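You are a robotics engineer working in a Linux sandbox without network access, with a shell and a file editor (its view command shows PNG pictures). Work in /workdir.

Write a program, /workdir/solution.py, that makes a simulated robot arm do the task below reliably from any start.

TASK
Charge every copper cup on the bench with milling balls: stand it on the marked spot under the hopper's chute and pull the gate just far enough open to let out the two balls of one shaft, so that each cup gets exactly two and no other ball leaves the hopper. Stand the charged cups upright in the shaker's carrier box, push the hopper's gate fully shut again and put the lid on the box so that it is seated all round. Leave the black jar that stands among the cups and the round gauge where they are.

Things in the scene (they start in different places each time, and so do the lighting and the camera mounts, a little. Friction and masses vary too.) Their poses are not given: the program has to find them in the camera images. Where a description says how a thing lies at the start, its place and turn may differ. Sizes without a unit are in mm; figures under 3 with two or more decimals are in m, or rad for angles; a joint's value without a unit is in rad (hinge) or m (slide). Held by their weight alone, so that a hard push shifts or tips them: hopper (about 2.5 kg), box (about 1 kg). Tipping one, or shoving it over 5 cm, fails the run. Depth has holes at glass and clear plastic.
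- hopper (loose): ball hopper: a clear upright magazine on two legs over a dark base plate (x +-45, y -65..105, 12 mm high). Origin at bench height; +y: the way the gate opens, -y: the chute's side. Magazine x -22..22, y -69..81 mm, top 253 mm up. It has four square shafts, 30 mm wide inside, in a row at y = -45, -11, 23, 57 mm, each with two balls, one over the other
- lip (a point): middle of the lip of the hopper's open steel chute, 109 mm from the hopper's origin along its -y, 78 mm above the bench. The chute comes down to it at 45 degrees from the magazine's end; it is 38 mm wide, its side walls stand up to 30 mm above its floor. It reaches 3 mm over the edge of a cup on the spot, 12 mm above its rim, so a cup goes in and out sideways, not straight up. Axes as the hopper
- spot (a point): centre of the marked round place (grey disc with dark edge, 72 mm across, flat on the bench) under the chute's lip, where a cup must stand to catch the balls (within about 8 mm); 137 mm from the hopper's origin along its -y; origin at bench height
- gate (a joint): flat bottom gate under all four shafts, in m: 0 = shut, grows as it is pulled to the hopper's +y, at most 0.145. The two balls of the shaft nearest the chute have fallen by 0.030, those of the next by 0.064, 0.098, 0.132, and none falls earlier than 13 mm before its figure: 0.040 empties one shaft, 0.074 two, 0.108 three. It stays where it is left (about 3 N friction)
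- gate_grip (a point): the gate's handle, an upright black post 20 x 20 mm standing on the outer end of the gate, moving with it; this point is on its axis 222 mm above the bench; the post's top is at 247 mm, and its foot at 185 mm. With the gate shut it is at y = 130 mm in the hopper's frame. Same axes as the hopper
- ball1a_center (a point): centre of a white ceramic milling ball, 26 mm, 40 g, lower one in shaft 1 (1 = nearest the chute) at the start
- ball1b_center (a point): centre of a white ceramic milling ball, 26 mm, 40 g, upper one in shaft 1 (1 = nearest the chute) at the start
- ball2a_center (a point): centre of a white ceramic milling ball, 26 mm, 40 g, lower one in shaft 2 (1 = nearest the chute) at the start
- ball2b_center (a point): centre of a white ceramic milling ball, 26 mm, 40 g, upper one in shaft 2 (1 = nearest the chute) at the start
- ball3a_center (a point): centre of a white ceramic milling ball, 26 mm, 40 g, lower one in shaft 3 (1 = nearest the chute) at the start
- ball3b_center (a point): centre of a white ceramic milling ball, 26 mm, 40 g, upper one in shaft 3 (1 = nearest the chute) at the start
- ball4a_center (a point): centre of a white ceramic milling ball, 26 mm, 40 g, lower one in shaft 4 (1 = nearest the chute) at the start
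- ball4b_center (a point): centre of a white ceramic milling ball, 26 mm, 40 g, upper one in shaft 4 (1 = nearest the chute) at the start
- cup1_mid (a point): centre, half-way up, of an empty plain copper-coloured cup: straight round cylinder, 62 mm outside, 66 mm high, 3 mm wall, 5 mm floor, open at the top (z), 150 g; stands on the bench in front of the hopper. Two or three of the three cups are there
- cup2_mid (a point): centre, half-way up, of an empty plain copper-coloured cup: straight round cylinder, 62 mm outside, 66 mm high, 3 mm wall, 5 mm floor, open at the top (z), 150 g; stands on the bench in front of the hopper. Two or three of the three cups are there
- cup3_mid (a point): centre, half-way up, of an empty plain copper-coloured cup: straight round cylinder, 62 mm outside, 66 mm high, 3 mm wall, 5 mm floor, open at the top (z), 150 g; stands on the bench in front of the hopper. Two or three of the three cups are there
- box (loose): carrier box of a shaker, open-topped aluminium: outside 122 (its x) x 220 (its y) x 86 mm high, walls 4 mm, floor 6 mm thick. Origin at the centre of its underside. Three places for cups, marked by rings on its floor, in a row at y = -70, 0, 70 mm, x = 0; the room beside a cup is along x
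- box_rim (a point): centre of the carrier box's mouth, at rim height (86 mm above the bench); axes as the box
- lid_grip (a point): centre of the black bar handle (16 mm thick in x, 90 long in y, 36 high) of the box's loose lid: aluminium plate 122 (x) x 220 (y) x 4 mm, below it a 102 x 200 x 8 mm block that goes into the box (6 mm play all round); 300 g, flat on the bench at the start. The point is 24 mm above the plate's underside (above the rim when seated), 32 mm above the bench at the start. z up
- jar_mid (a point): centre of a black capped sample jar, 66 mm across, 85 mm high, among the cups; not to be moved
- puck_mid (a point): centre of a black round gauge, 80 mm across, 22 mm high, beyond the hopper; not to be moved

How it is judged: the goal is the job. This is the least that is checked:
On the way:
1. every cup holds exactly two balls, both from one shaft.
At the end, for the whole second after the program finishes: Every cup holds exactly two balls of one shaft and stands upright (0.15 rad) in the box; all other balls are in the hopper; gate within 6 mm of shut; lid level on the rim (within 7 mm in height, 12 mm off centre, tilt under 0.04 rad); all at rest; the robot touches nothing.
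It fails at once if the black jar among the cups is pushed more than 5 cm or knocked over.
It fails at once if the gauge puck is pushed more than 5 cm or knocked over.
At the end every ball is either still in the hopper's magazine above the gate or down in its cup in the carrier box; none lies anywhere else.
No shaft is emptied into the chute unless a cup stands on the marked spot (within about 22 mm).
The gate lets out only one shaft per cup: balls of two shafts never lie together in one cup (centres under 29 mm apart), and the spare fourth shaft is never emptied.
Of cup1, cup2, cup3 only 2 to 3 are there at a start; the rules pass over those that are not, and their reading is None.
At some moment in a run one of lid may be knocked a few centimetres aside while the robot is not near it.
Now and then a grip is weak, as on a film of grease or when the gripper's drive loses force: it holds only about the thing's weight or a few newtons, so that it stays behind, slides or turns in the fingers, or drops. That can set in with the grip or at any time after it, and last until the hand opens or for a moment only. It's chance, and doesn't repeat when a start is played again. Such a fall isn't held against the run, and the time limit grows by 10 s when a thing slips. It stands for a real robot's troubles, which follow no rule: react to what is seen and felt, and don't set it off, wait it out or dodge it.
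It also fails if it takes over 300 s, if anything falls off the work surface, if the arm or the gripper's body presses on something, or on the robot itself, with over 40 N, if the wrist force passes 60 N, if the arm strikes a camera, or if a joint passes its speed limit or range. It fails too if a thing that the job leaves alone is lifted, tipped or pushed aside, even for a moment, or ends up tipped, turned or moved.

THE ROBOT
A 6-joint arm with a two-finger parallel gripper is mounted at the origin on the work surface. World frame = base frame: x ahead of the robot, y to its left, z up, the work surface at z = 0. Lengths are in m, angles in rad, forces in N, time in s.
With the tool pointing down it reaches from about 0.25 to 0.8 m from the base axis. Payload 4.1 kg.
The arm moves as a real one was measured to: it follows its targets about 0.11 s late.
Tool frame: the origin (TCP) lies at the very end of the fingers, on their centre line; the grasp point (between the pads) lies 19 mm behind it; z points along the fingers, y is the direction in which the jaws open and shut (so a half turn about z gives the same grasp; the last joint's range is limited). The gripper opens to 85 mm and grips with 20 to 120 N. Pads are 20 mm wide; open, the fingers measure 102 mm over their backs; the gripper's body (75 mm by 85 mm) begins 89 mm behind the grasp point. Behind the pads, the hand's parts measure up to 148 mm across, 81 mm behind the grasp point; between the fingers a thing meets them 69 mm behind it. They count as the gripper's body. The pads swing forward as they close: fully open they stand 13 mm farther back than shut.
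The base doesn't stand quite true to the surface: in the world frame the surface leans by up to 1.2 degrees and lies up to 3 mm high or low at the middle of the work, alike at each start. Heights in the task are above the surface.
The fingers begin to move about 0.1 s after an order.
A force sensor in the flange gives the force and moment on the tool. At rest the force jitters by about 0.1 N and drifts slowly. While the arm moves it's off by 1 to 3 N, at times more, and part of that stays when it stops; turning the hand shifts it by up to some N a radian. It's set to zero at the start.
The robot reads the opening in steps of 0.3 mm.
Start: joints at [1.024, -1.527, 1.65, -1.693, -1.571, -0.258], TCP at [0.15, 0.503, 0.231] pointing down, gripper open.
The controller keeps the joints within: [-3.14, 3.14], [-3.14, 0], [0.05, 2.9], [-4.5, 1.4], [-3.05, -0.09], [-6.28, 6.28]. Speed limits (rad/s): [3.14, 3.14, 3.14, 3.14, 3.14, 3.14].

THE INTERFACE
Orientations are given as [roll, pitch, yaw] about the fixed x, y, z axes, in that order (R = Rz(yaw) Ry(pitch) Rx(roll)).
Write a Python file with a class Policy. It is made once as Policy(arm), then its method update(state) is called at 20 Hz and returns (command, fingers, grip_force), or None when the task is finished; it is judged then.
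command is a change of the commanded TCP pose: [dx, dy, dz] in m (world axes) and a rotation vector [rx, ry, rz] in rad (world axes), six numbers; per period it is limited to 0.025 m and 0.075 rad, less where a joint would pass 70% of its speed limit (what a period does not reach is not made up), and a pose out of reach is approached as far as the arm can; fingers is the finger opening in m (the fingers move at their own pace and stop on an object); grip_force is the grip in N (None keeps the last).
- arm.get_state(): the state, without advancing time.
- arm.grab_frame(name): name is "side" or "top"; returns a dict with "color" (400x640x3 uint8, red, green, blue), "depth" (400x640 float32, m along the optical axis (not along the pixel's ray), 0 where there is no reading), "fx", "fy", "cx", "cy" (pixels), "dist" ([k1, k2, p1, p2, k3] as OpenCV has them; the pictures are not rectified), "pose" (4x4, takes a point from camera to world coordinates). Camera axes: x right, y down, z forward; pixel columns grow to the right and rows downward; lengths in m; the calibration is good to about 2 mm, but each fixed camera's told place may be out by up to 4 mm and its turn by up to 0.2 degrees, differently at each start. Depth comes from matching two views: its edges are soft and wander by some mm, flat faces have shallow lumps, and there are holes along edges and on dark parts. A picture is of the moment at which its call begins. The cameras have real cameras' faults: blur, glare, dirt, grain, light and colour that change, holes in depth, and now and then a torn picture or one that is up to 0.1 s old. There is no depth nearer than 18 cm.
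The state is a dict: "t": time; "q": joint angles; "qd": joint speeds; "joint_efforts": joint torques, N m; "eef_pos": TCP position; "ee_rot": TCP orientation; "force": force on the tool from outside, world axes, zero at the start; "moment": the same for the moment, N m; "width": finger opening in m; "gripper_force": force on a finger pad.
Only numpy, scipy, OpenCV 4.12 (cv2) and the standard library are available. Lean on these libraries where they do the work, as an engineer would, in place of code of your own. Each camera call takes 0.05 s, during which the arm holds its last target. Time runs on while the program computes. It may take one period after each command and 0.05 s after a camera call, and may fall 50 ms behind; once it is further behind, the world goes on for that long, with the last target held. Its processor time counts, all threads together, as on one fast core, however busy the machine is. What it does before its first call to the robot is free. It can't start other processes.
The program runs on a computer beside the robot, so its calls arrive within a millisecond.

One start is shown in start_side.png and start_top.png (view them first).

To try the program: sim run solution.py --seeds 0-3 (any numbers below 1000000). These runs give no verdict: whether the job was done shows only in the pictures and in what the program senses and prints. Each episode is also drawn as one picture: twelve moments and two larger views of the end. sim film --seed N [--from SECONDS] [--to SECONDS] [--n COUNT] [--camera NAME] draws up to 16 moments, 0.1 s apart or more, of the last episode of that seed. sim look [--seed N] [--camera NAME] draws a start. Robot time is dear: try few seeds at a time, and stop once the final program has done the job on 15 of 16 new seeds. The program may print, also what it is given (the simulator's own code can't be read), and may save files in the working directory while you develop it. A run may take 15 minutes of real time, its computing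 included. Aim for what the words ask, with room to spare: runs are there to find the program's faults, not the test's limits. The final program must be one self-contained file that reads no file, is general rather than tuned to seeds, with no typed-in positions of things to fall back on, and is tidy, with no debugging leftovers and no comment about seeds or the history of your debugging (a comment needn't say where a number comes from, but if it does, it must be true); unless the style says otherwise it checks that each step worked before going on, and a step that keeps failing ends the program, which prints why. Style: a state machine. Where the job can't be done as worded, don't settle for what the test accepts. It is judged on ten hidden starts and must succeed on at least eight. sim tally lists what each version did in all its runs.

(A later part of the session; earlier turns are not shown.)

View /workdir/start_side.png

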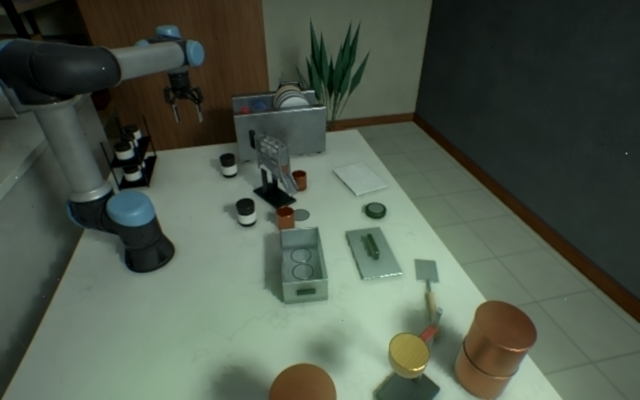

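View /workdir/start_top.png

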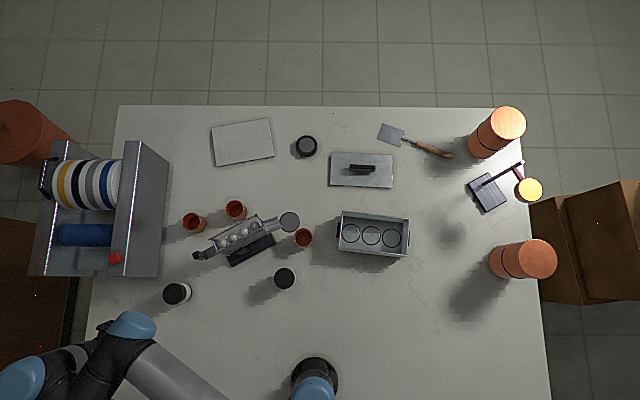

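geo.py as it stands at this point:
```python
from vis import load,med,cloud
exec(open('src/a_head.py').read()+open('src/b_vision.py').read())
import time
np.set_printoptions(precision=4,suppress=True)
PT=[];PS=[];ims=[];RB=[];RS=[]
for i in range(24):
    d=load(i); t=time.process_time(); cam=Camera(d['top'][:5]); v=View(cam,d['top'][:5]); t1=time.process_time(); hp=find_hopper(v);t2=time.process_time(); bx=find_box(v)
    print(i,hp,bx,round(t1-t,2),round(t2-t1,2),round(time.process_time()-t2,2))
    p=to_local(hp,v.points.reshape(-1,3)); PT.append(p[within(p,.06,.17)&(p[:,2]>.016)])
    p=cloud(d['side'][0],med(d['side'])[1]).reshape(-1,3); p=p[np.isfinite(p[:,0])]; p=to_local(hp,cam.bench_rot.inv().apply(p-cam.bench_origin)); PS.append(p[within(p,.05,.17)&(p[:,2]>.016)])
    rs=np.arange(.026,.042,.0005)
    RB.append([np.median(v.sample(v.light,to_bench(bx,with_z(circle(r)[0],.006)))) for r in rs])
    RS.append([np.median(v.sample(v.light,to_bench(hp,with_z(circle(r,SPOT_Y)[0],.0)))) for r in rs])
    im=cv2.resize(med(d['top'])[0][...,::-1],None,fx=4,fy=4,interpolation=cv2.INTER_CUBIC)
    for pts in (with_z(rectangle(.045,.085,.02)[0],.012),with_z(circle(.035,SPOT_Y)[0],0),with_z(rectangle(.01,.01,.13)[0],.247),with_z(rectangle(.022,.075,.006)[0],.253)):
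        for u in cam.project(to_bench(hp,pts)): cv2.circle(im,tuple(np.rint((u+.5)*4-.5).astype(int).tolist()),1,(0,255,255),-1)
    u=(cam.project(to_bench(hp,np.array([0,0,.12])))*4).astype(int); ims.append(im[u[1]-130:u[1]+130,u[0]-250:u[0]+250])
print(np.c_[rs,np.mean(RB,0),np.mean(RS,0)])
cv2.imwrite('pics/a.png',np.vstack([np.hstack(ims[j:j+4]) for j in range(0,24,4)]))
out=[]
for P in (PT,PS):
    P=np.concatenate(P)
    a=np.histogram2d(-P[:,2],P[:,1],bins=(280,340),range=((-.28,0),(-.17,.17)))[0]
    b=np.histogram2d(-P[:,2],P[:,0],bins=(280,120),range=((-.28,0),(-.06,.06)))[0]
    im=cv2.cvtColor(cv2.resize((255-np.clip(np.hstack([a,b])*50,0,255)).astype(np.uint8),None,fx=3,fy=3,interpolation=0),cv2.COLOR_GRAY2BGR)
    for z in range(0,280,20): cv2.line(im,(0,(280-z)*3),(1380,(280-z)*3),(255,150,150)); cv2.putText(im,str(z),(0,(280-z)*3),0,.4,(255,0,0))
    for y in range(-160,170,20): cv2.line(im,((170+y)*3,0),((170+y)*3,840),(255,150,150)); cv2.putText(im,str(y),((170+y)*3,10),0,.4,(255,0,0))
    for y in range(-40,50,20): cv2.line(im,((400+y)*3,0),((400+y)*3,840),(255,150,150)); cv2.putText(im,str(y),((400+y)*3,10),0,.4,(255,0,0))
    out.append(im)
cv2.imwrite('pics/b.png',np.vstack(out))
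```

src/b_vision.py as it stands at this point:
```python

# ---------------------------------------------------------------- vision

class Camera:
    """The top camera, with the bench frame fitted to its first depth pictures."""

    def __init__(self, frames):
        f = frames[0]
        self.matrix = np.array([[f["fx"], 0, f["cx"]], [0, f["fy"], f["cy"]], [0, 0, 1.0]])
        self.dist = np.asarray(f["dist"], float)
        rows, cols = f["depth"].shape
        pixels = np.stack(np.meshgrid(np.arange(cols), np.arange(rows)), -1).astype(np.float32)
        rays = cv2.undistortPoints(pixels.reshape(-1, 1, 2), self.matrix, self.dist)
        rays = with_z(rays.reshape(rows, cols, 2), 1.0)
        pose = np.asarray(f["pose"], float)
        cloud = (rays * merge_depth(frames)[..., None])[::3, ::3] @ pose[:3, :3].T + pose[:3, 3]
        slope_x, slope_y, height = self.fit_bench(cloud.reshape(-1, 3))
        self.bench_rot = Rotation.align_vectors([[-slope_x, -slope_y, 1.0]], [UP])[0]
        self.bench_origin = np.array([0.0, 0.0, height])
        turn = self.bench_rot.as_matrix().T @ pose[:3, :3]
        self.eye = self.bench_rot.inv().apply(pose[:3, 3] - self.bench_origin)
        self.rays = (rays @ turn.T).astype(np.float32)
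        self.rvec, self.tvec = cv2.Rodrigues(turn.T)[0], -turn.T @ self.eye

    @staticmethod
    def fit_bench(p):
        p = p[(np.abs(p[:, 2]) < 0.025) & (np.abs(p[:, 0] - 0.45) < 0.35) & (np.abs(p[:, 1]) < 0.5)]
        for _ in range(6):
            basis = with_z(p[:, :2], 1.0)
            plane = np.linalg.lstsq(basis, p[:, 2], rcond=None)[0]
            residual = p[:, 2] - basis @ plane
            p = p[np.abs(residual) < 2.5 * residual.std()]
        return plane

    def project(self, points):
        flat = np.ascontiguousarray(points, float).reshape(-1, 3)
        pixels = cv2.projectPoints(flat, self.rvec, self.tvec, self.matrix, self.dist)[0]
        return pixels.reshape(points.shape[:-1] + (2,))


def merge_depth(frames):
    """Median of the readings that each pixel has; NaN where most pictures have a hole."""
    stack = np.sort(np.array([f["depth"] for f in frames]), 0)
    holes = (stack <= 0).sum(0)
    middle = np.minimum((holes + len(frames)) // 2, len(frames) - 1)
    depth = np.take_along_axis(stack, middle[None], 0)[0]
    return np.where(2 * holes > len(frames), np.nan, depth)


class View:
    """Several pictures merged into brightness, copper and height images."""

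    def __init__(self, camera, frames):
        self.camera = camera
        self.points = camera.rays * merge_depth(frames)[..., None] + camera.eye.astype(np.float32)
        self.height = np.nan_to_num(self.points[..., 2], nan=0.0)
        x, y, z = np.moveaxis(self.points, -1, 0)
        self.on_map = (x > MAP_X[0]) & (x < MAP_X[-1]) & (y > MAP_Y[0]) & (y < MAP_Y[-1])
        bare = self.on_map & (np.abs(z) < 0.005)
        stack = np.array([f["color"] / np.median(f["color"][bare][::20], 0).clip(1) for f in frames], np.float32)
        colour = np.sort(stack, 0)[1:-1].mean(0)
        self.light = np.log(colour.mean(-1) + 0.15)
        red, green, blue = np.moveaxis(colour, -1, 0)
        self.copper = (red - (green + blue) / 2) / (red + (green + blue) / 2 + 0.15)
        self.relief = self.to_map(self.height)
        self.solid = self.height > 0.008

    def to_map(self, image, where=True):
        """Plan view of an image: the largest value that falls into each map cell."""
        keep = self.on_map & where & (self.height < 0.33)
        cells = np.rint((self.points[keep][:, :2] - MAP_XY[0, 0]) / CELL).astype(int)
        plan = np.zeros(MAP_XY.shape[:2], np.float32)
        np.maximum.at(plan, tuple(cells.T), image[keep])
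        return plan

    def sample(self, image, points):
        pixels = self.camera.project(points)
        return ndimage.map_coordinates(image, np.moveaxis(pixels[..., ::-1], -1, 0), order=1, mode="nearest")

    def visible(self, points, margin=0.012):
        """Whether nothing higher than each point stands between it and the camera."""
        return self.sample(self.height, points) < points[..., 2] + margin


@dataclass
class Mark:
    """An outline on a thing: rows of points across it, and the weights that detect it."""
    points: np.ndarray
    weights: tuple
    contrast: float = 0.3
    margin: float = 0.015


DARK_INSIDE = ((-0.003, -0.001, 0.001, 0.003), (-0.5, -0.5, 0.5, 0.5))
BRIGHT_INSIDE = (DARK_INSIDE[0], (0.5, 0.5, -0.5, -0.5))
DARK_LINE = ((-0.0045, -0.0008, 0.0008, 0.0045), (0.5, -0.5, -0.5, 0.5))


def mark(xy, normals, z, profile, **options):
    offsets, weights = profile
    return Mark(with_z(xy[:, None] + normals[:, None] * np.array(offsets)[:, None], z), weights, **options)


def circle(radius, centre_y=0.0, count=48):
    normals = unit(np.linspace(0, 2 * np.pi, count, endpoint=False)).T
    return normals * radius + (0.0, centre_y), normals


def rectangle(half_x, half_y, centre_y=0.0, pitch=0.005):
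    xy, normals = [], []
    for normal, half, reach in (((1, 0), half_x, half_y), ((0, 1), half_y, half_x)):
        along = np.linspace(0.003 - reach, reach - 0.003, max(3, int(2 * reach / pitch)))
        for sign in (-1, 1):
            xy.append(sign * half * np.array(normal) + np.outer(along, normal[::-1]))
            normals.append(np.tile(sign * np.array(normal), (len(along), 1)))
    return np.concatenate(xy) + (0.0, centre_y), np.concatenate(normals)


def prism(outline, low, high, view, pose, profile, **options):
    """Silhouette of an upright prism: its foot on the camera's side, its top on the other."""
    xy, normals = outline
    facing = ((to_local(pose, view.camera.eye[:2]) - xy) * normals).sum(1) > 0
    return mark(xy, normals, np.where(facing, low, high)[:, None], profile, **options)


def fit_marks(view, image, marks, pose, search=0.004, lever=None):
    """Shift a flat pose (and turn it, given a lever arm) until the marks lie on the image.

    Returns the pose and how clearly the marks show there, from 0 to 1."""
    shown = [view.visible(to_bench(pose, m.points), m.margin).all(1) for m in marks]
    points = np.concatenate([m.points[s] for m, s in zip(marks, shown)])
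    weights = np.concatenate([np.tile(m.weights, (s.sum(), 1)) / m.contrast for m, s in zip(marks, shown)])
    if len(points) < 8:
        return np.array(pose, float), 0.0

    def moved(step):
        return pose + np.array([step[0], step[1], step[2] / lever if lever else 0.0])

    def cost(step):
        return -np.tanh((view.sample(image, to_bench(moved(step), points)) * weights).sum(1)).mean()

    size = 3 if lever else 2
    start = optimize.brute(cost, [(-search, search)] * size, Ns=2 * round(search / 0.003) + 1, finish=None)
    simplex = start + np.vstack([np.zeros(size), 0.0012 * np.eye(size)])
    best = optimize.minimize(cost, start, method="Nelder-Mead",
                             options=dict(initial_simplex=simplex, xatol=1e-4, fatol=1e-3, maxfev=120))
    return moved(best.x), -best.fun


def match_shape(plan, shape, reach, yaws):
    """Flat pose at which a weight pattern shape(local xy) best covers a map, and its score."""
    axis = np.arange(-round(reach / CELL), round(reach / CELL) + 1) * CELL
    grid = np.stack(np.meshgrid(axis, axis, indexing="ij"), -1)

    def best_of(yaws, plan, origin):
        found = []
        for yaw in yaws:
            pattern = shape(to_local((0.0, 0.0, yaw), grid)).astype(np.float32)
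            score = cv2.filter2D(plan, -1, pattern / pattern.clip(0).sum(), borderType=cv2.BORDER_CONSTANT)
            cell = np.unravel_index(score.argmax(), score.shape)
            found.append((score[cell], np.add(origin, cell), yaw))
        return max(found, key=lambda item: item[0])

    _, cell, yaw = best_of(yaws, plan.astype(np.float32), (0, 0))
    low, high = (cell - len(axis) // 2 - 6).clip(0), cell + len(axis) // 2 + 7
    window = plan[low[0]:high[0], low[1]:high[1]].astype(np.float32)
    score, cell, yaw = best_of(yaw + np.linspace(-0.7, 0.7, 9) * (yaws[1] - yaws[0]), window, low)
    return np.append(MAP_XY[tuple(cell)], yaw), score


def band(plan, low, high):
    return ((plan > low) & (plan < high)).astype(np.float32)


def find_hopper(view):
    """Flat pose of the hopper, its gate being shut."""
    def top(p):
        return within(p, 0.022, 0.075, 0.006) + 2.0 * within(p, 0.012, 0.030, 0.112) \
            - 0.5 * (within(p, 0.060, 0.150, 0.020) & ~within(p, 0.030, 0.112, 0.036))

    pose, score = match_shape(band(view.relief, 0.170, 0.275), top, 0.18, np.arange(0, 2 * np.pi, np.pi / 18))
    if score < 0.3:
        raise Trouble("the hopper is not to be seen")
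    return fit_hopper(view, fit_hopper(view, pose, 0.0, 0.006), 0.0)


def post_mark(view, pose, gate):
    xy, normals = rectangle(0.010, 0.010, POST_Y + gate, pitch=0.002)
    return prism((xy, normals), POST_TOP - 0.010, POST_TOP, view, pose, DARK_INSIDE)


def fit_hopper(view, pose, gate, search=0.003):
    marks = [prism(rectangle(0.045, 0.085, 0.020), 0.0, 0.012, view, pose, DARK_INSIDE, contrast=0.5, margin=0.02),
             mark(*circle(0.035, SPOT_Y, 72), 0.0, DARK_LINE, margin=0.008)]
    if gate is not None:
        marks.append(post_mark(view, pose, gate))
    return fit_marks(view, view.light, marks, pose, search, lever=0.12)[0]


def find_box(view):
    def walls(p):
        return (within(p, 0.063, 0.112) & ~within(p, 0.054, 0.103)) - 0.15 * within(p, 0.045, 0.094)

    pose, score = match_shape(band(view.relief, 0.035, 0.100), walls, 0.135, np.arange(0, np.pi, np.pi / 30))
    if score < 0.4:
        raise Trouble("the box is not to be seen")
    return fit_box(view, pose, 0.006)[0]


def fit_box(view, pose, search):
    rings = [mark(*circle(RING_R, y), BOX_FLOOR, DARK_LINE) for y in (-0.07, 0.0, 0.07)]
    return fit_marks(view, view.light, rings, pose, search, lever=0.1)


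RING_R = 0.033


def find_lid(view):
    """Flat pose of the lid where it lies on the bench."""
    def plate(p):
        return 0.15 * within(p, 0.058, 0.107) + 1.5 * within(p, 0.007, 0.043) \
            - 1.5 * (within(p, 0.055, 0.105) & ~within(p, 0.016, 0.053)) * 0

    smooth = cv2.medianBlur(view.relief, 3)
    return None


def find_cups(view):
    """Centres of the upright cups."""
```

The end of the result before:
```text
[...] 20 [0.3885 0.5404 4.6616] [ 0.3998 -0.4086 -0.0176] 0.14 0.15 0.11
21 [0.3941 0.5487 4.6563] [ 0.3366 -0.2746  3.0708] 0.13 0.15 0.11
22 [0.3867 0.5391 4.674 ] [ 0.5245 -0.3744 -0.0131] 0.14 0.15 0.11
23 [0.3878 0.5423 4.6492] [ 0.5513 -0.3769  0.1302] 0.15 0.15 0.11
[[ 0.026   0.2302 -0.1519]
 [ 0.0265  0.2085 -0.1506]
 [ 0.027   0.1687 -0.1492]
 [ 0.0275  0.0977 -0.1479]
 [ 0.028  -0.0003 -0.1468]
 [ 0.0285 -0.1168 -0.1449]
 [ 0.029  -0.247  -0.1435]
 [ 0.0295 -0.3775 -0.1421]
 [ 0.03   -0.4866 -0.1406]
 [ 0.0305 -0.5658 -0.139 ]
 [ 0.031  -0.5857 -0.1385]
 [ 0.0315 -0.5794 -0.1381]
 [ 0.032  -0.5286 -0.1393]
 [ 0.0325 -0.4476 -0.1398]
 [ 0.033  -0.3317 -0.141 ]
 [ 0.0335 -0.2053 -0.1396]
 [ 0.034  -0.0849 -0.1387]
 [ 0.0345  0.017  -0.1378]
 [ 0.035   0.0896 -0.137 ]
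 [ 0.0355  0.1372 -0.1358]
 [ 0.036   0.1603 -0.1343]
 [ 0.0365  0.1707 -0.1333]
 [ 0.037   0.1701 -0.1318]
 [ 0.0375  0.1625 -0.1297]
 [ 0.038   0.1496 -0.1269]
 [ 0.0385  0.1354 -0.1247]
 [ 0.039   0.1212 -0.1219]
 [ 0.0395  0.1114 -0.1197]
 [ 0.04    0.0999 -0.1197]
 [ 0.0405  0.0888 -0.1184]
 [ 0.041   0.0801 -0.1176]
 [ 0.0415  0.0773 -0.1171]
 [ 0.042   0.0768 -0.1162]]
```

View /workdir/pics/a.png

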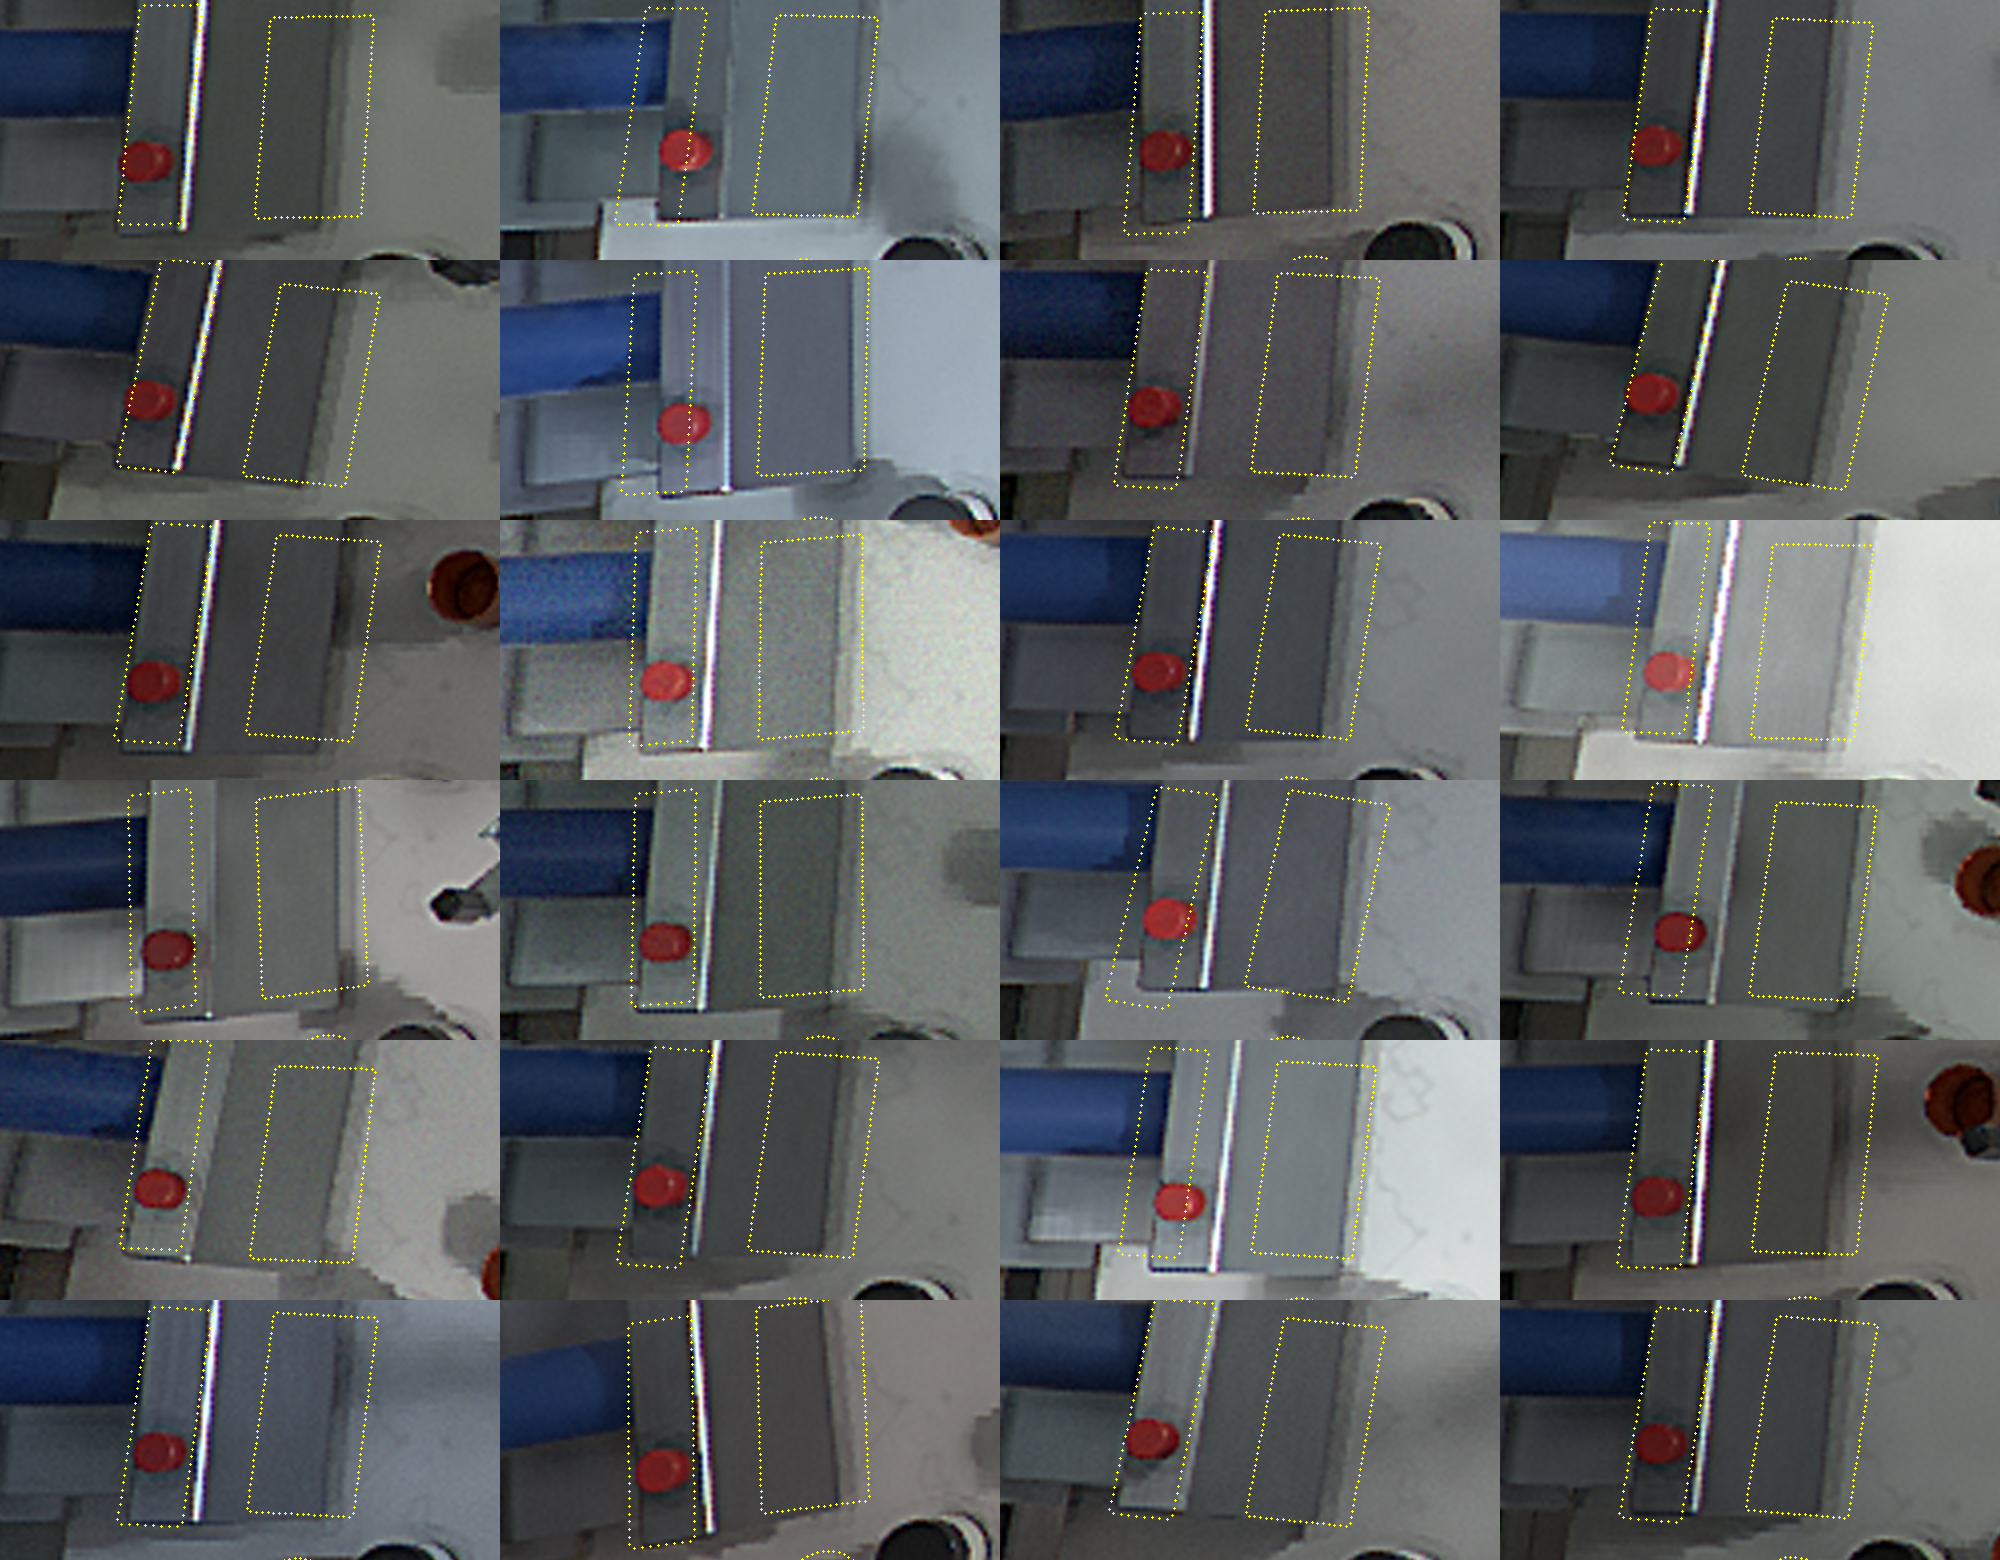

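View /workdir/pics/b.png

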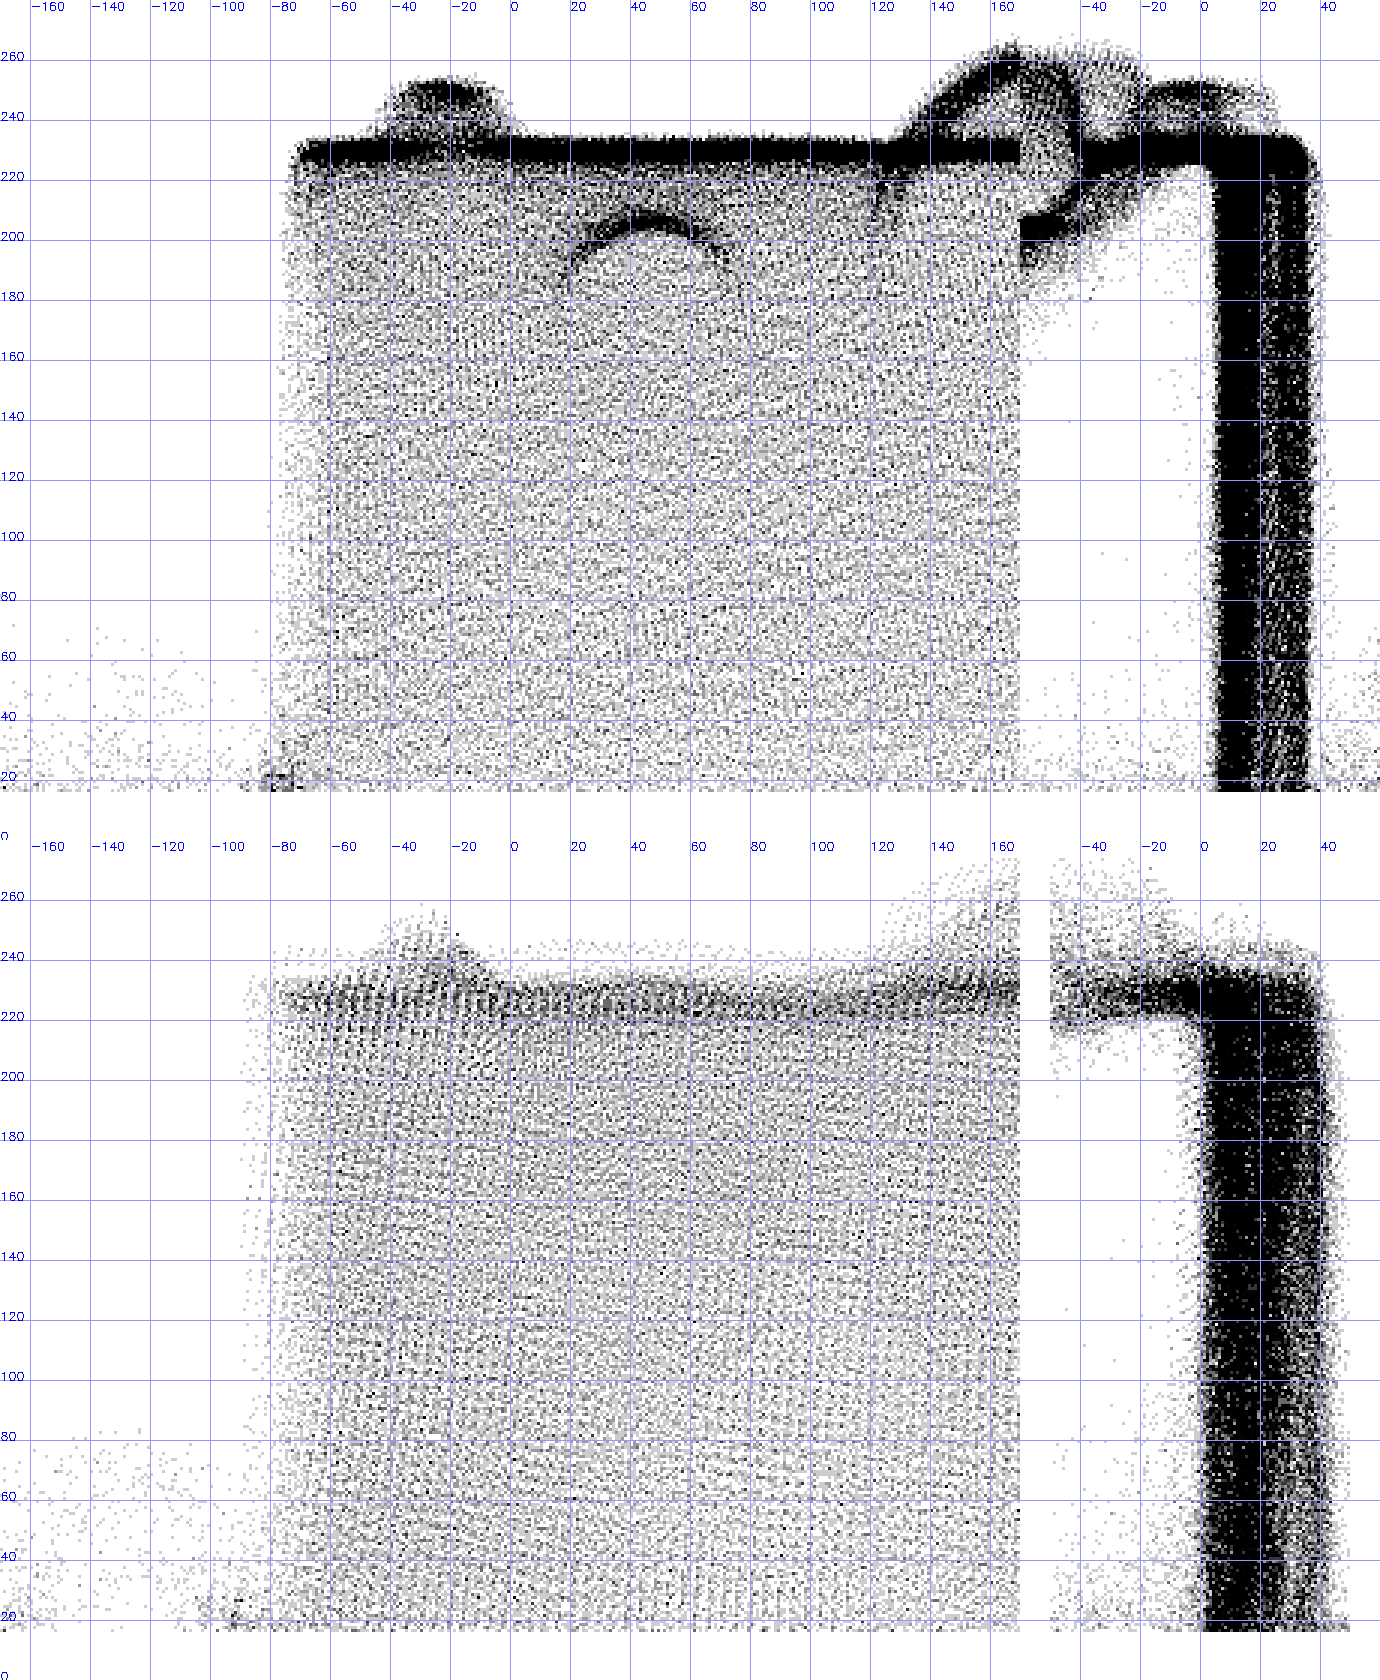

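```bash
cd /workdir; python3 - <<'E'
s=open('src/b_vision.py').read()
s=s.replace('''    pose, score = match_shape(band(view.relief, 0.170, 0.275), top, 0.18, np.arange(0, 2 * np.pi, np.pi / 18))
''','''    tall = band(view.relief, 0.170, 0.275)
    groups = ndimage.label(ndimage.binary_dilation(tall, iterations=2))[0]
    tall[np.isin(groups, np.concatenate([groups[0], groups[-1], groups[:, 0], groups[:, -1]]))] = 0
    pose, score = match_shape(tall, top, 0.18, np.arange(0, 2 * np.pi, np.pi / 18))
''').replace("RING_R = 0.033\n","").replace("RING_R","CUP_R")
open('src/b_vision.py','w').write(s)
E
python3 geo.py
```

View /workdir/pics/a.png

View /workdir/pics/b.png

```text
0 [0.6113 0.0708 0.223 ] [ 0.3643 -0.3148 -0.0202] 0.16 0.15 0.11
1 [0.4872 0.2109 0.628 ] [ 0.3542 -0.2834  3.0562] 0.14 0.14 0.11
2 [0.6246 0.0469 6.0872] [ 0.3751 -0.2587  0.1177] 0.13 0.14 0.11
3 [0.623  0.0594 0.3818] [ 0.4733 -0.2381  3.0442] 0.14 0.14 0.11
4 [0.5565 0.2422 0.5091] [ 0.3917 -0.3059  0.0482] 0.15 0.15 0.11
5 [0.615  0.1944 0.0093] [ 0.4984 -0.2026  3.0183] 0.12 0.14 0.11
6 [0.5763 0.073  6.2315] [ 0.4451 -0.3738 -0.0297] 0.14 0.15 0.11
7 [0.6179 0.2542 0.4857] [ 0.4323 -0.3456  3.0883] 0.13 0.16 0.11
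8 [ 0.5837  0.175  -0.0042] [ 0.4031 -0.3026 -0.0641] 0.14 0.15 0.11
9 [0.6567 0.0794 6.2662] [ 0.4887 -0.3204  0.0454] 0.14 0.15 0.11
10 [ 0.6576  0.0991 -0.0287] [ 0.3987 -0.2415 -0.0579] 0.13 0.14 0.1
11 [0.5986 0.0759 5.8169] [ 0.3768 -0.2914 -0.0424] 0.14 0.14 0.1
12 [0.4645 0.2514 0.6192] [ 0.4303 -0.2725  0.0538] 0.14 0.14 0.1
13 [0.6432 0.0844 6.0643] [ 0.4288 -0.254   0.0329] 0.13 0.14 0.1
14 [0.604  0.0631 6.0364] [ 0.3269 -0.3684  0.0913] 0.13 0.15 0.1
15 [0.4583 0.2128 6.0913] [ 0.458  -0.3834  0.0617] 0.13 0.15 0.11
16 [0.46   0.0631 0.1999] [ 0.4459 -0.3211  0.0743] 0.13 0.14 0.11
17 [0.5966 0.1458 6.1728] [ 0.4105 -0.3795  0.1453] 0.13 0.14 0.11
18 [0.6154 0.2181 0.1709] [ 0.5118 -0.3653  0.1167] 0.14 0.14 0.1
19 [0.4677 0.2146 0.4939] [ 0.5411 -0.3321  3.0557] 0.13 0.14 0.1
20 [0.4575 0.137  6.2131] [ 0.3999 -0.4088 -0.0209] 0.13 0.14 0.1
21 [0.6061 0.2199 0.1615] [ 0.3368 -0.2751  3.0695] 0.15 0.14 0.1
22 [0.6238 0.085  0.0931] [ 0.5248 -0.3747 -0.0131] 0.13 0.14 0.1
23 [0.6163 0.1451 6.0424] [ 0.5514 -0.3769  0.1293] 0.14 0.15 0.1
[[ 0.026   0.2337 -0.2198]
 [ 0.0265  0.2131 -0.2186]
 [ 0.027   0.1739 -0.2174]
 [ 0.0275  0.1114 -0.2186]
 [ 0.028   0.0257 -0.222 ]
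 [ 0.0285 -0.0973 -0.2299]
 [ 0.029  -0.2222 -0.2426]
 [ 0.0295 -0.3466 -0.2618]
 [ 0.03   -0.4667 -0.2926]
 [ 0.0305 -0.5477 -0.3378]
 [ 0.031  -0.5895 -0.404 ]
 [ 0.0315 -0.5786 -0.4721]
 [ 0.032  -0.5314 -0.5362]
 [ 0.0325 -0.4467 -0.5913]
 [ 0.033  -0.341  -0.6385]
 [ 0.0335 -0.2277 -0.6508]
 [ 0.034  -0.1113 -0.6338]
 [ 0.0345 -0.0118 -0.585 ]
 [ 0.035   0.0652 -0.5116]
 [ 0.0355  0.1156 -0.4207]
 [ 0.036   0.1419 -0.3113]
 [ 0.0365  0.1622 -0.1906]
 [ 0.037   0.1666 -0.0778]
 [ 0.0375  0.1606  0.0129]
 [ 0.038   0.1511  0.0728]
 [ 0.0385  0.137   0.1122]
 [ 0.039   0.1219  0.1407]
 [ 0.0395  0.1075  0.1599]
 [ 0.04    0.0974  0.1674]
 [ 0.0405  0.0863  0.1673]
 [ 0.041   0.0787  0.1634]
 [ 0.0415  0.073   0.1576]
 [ 0.042   0.0746  0.1517]]
```

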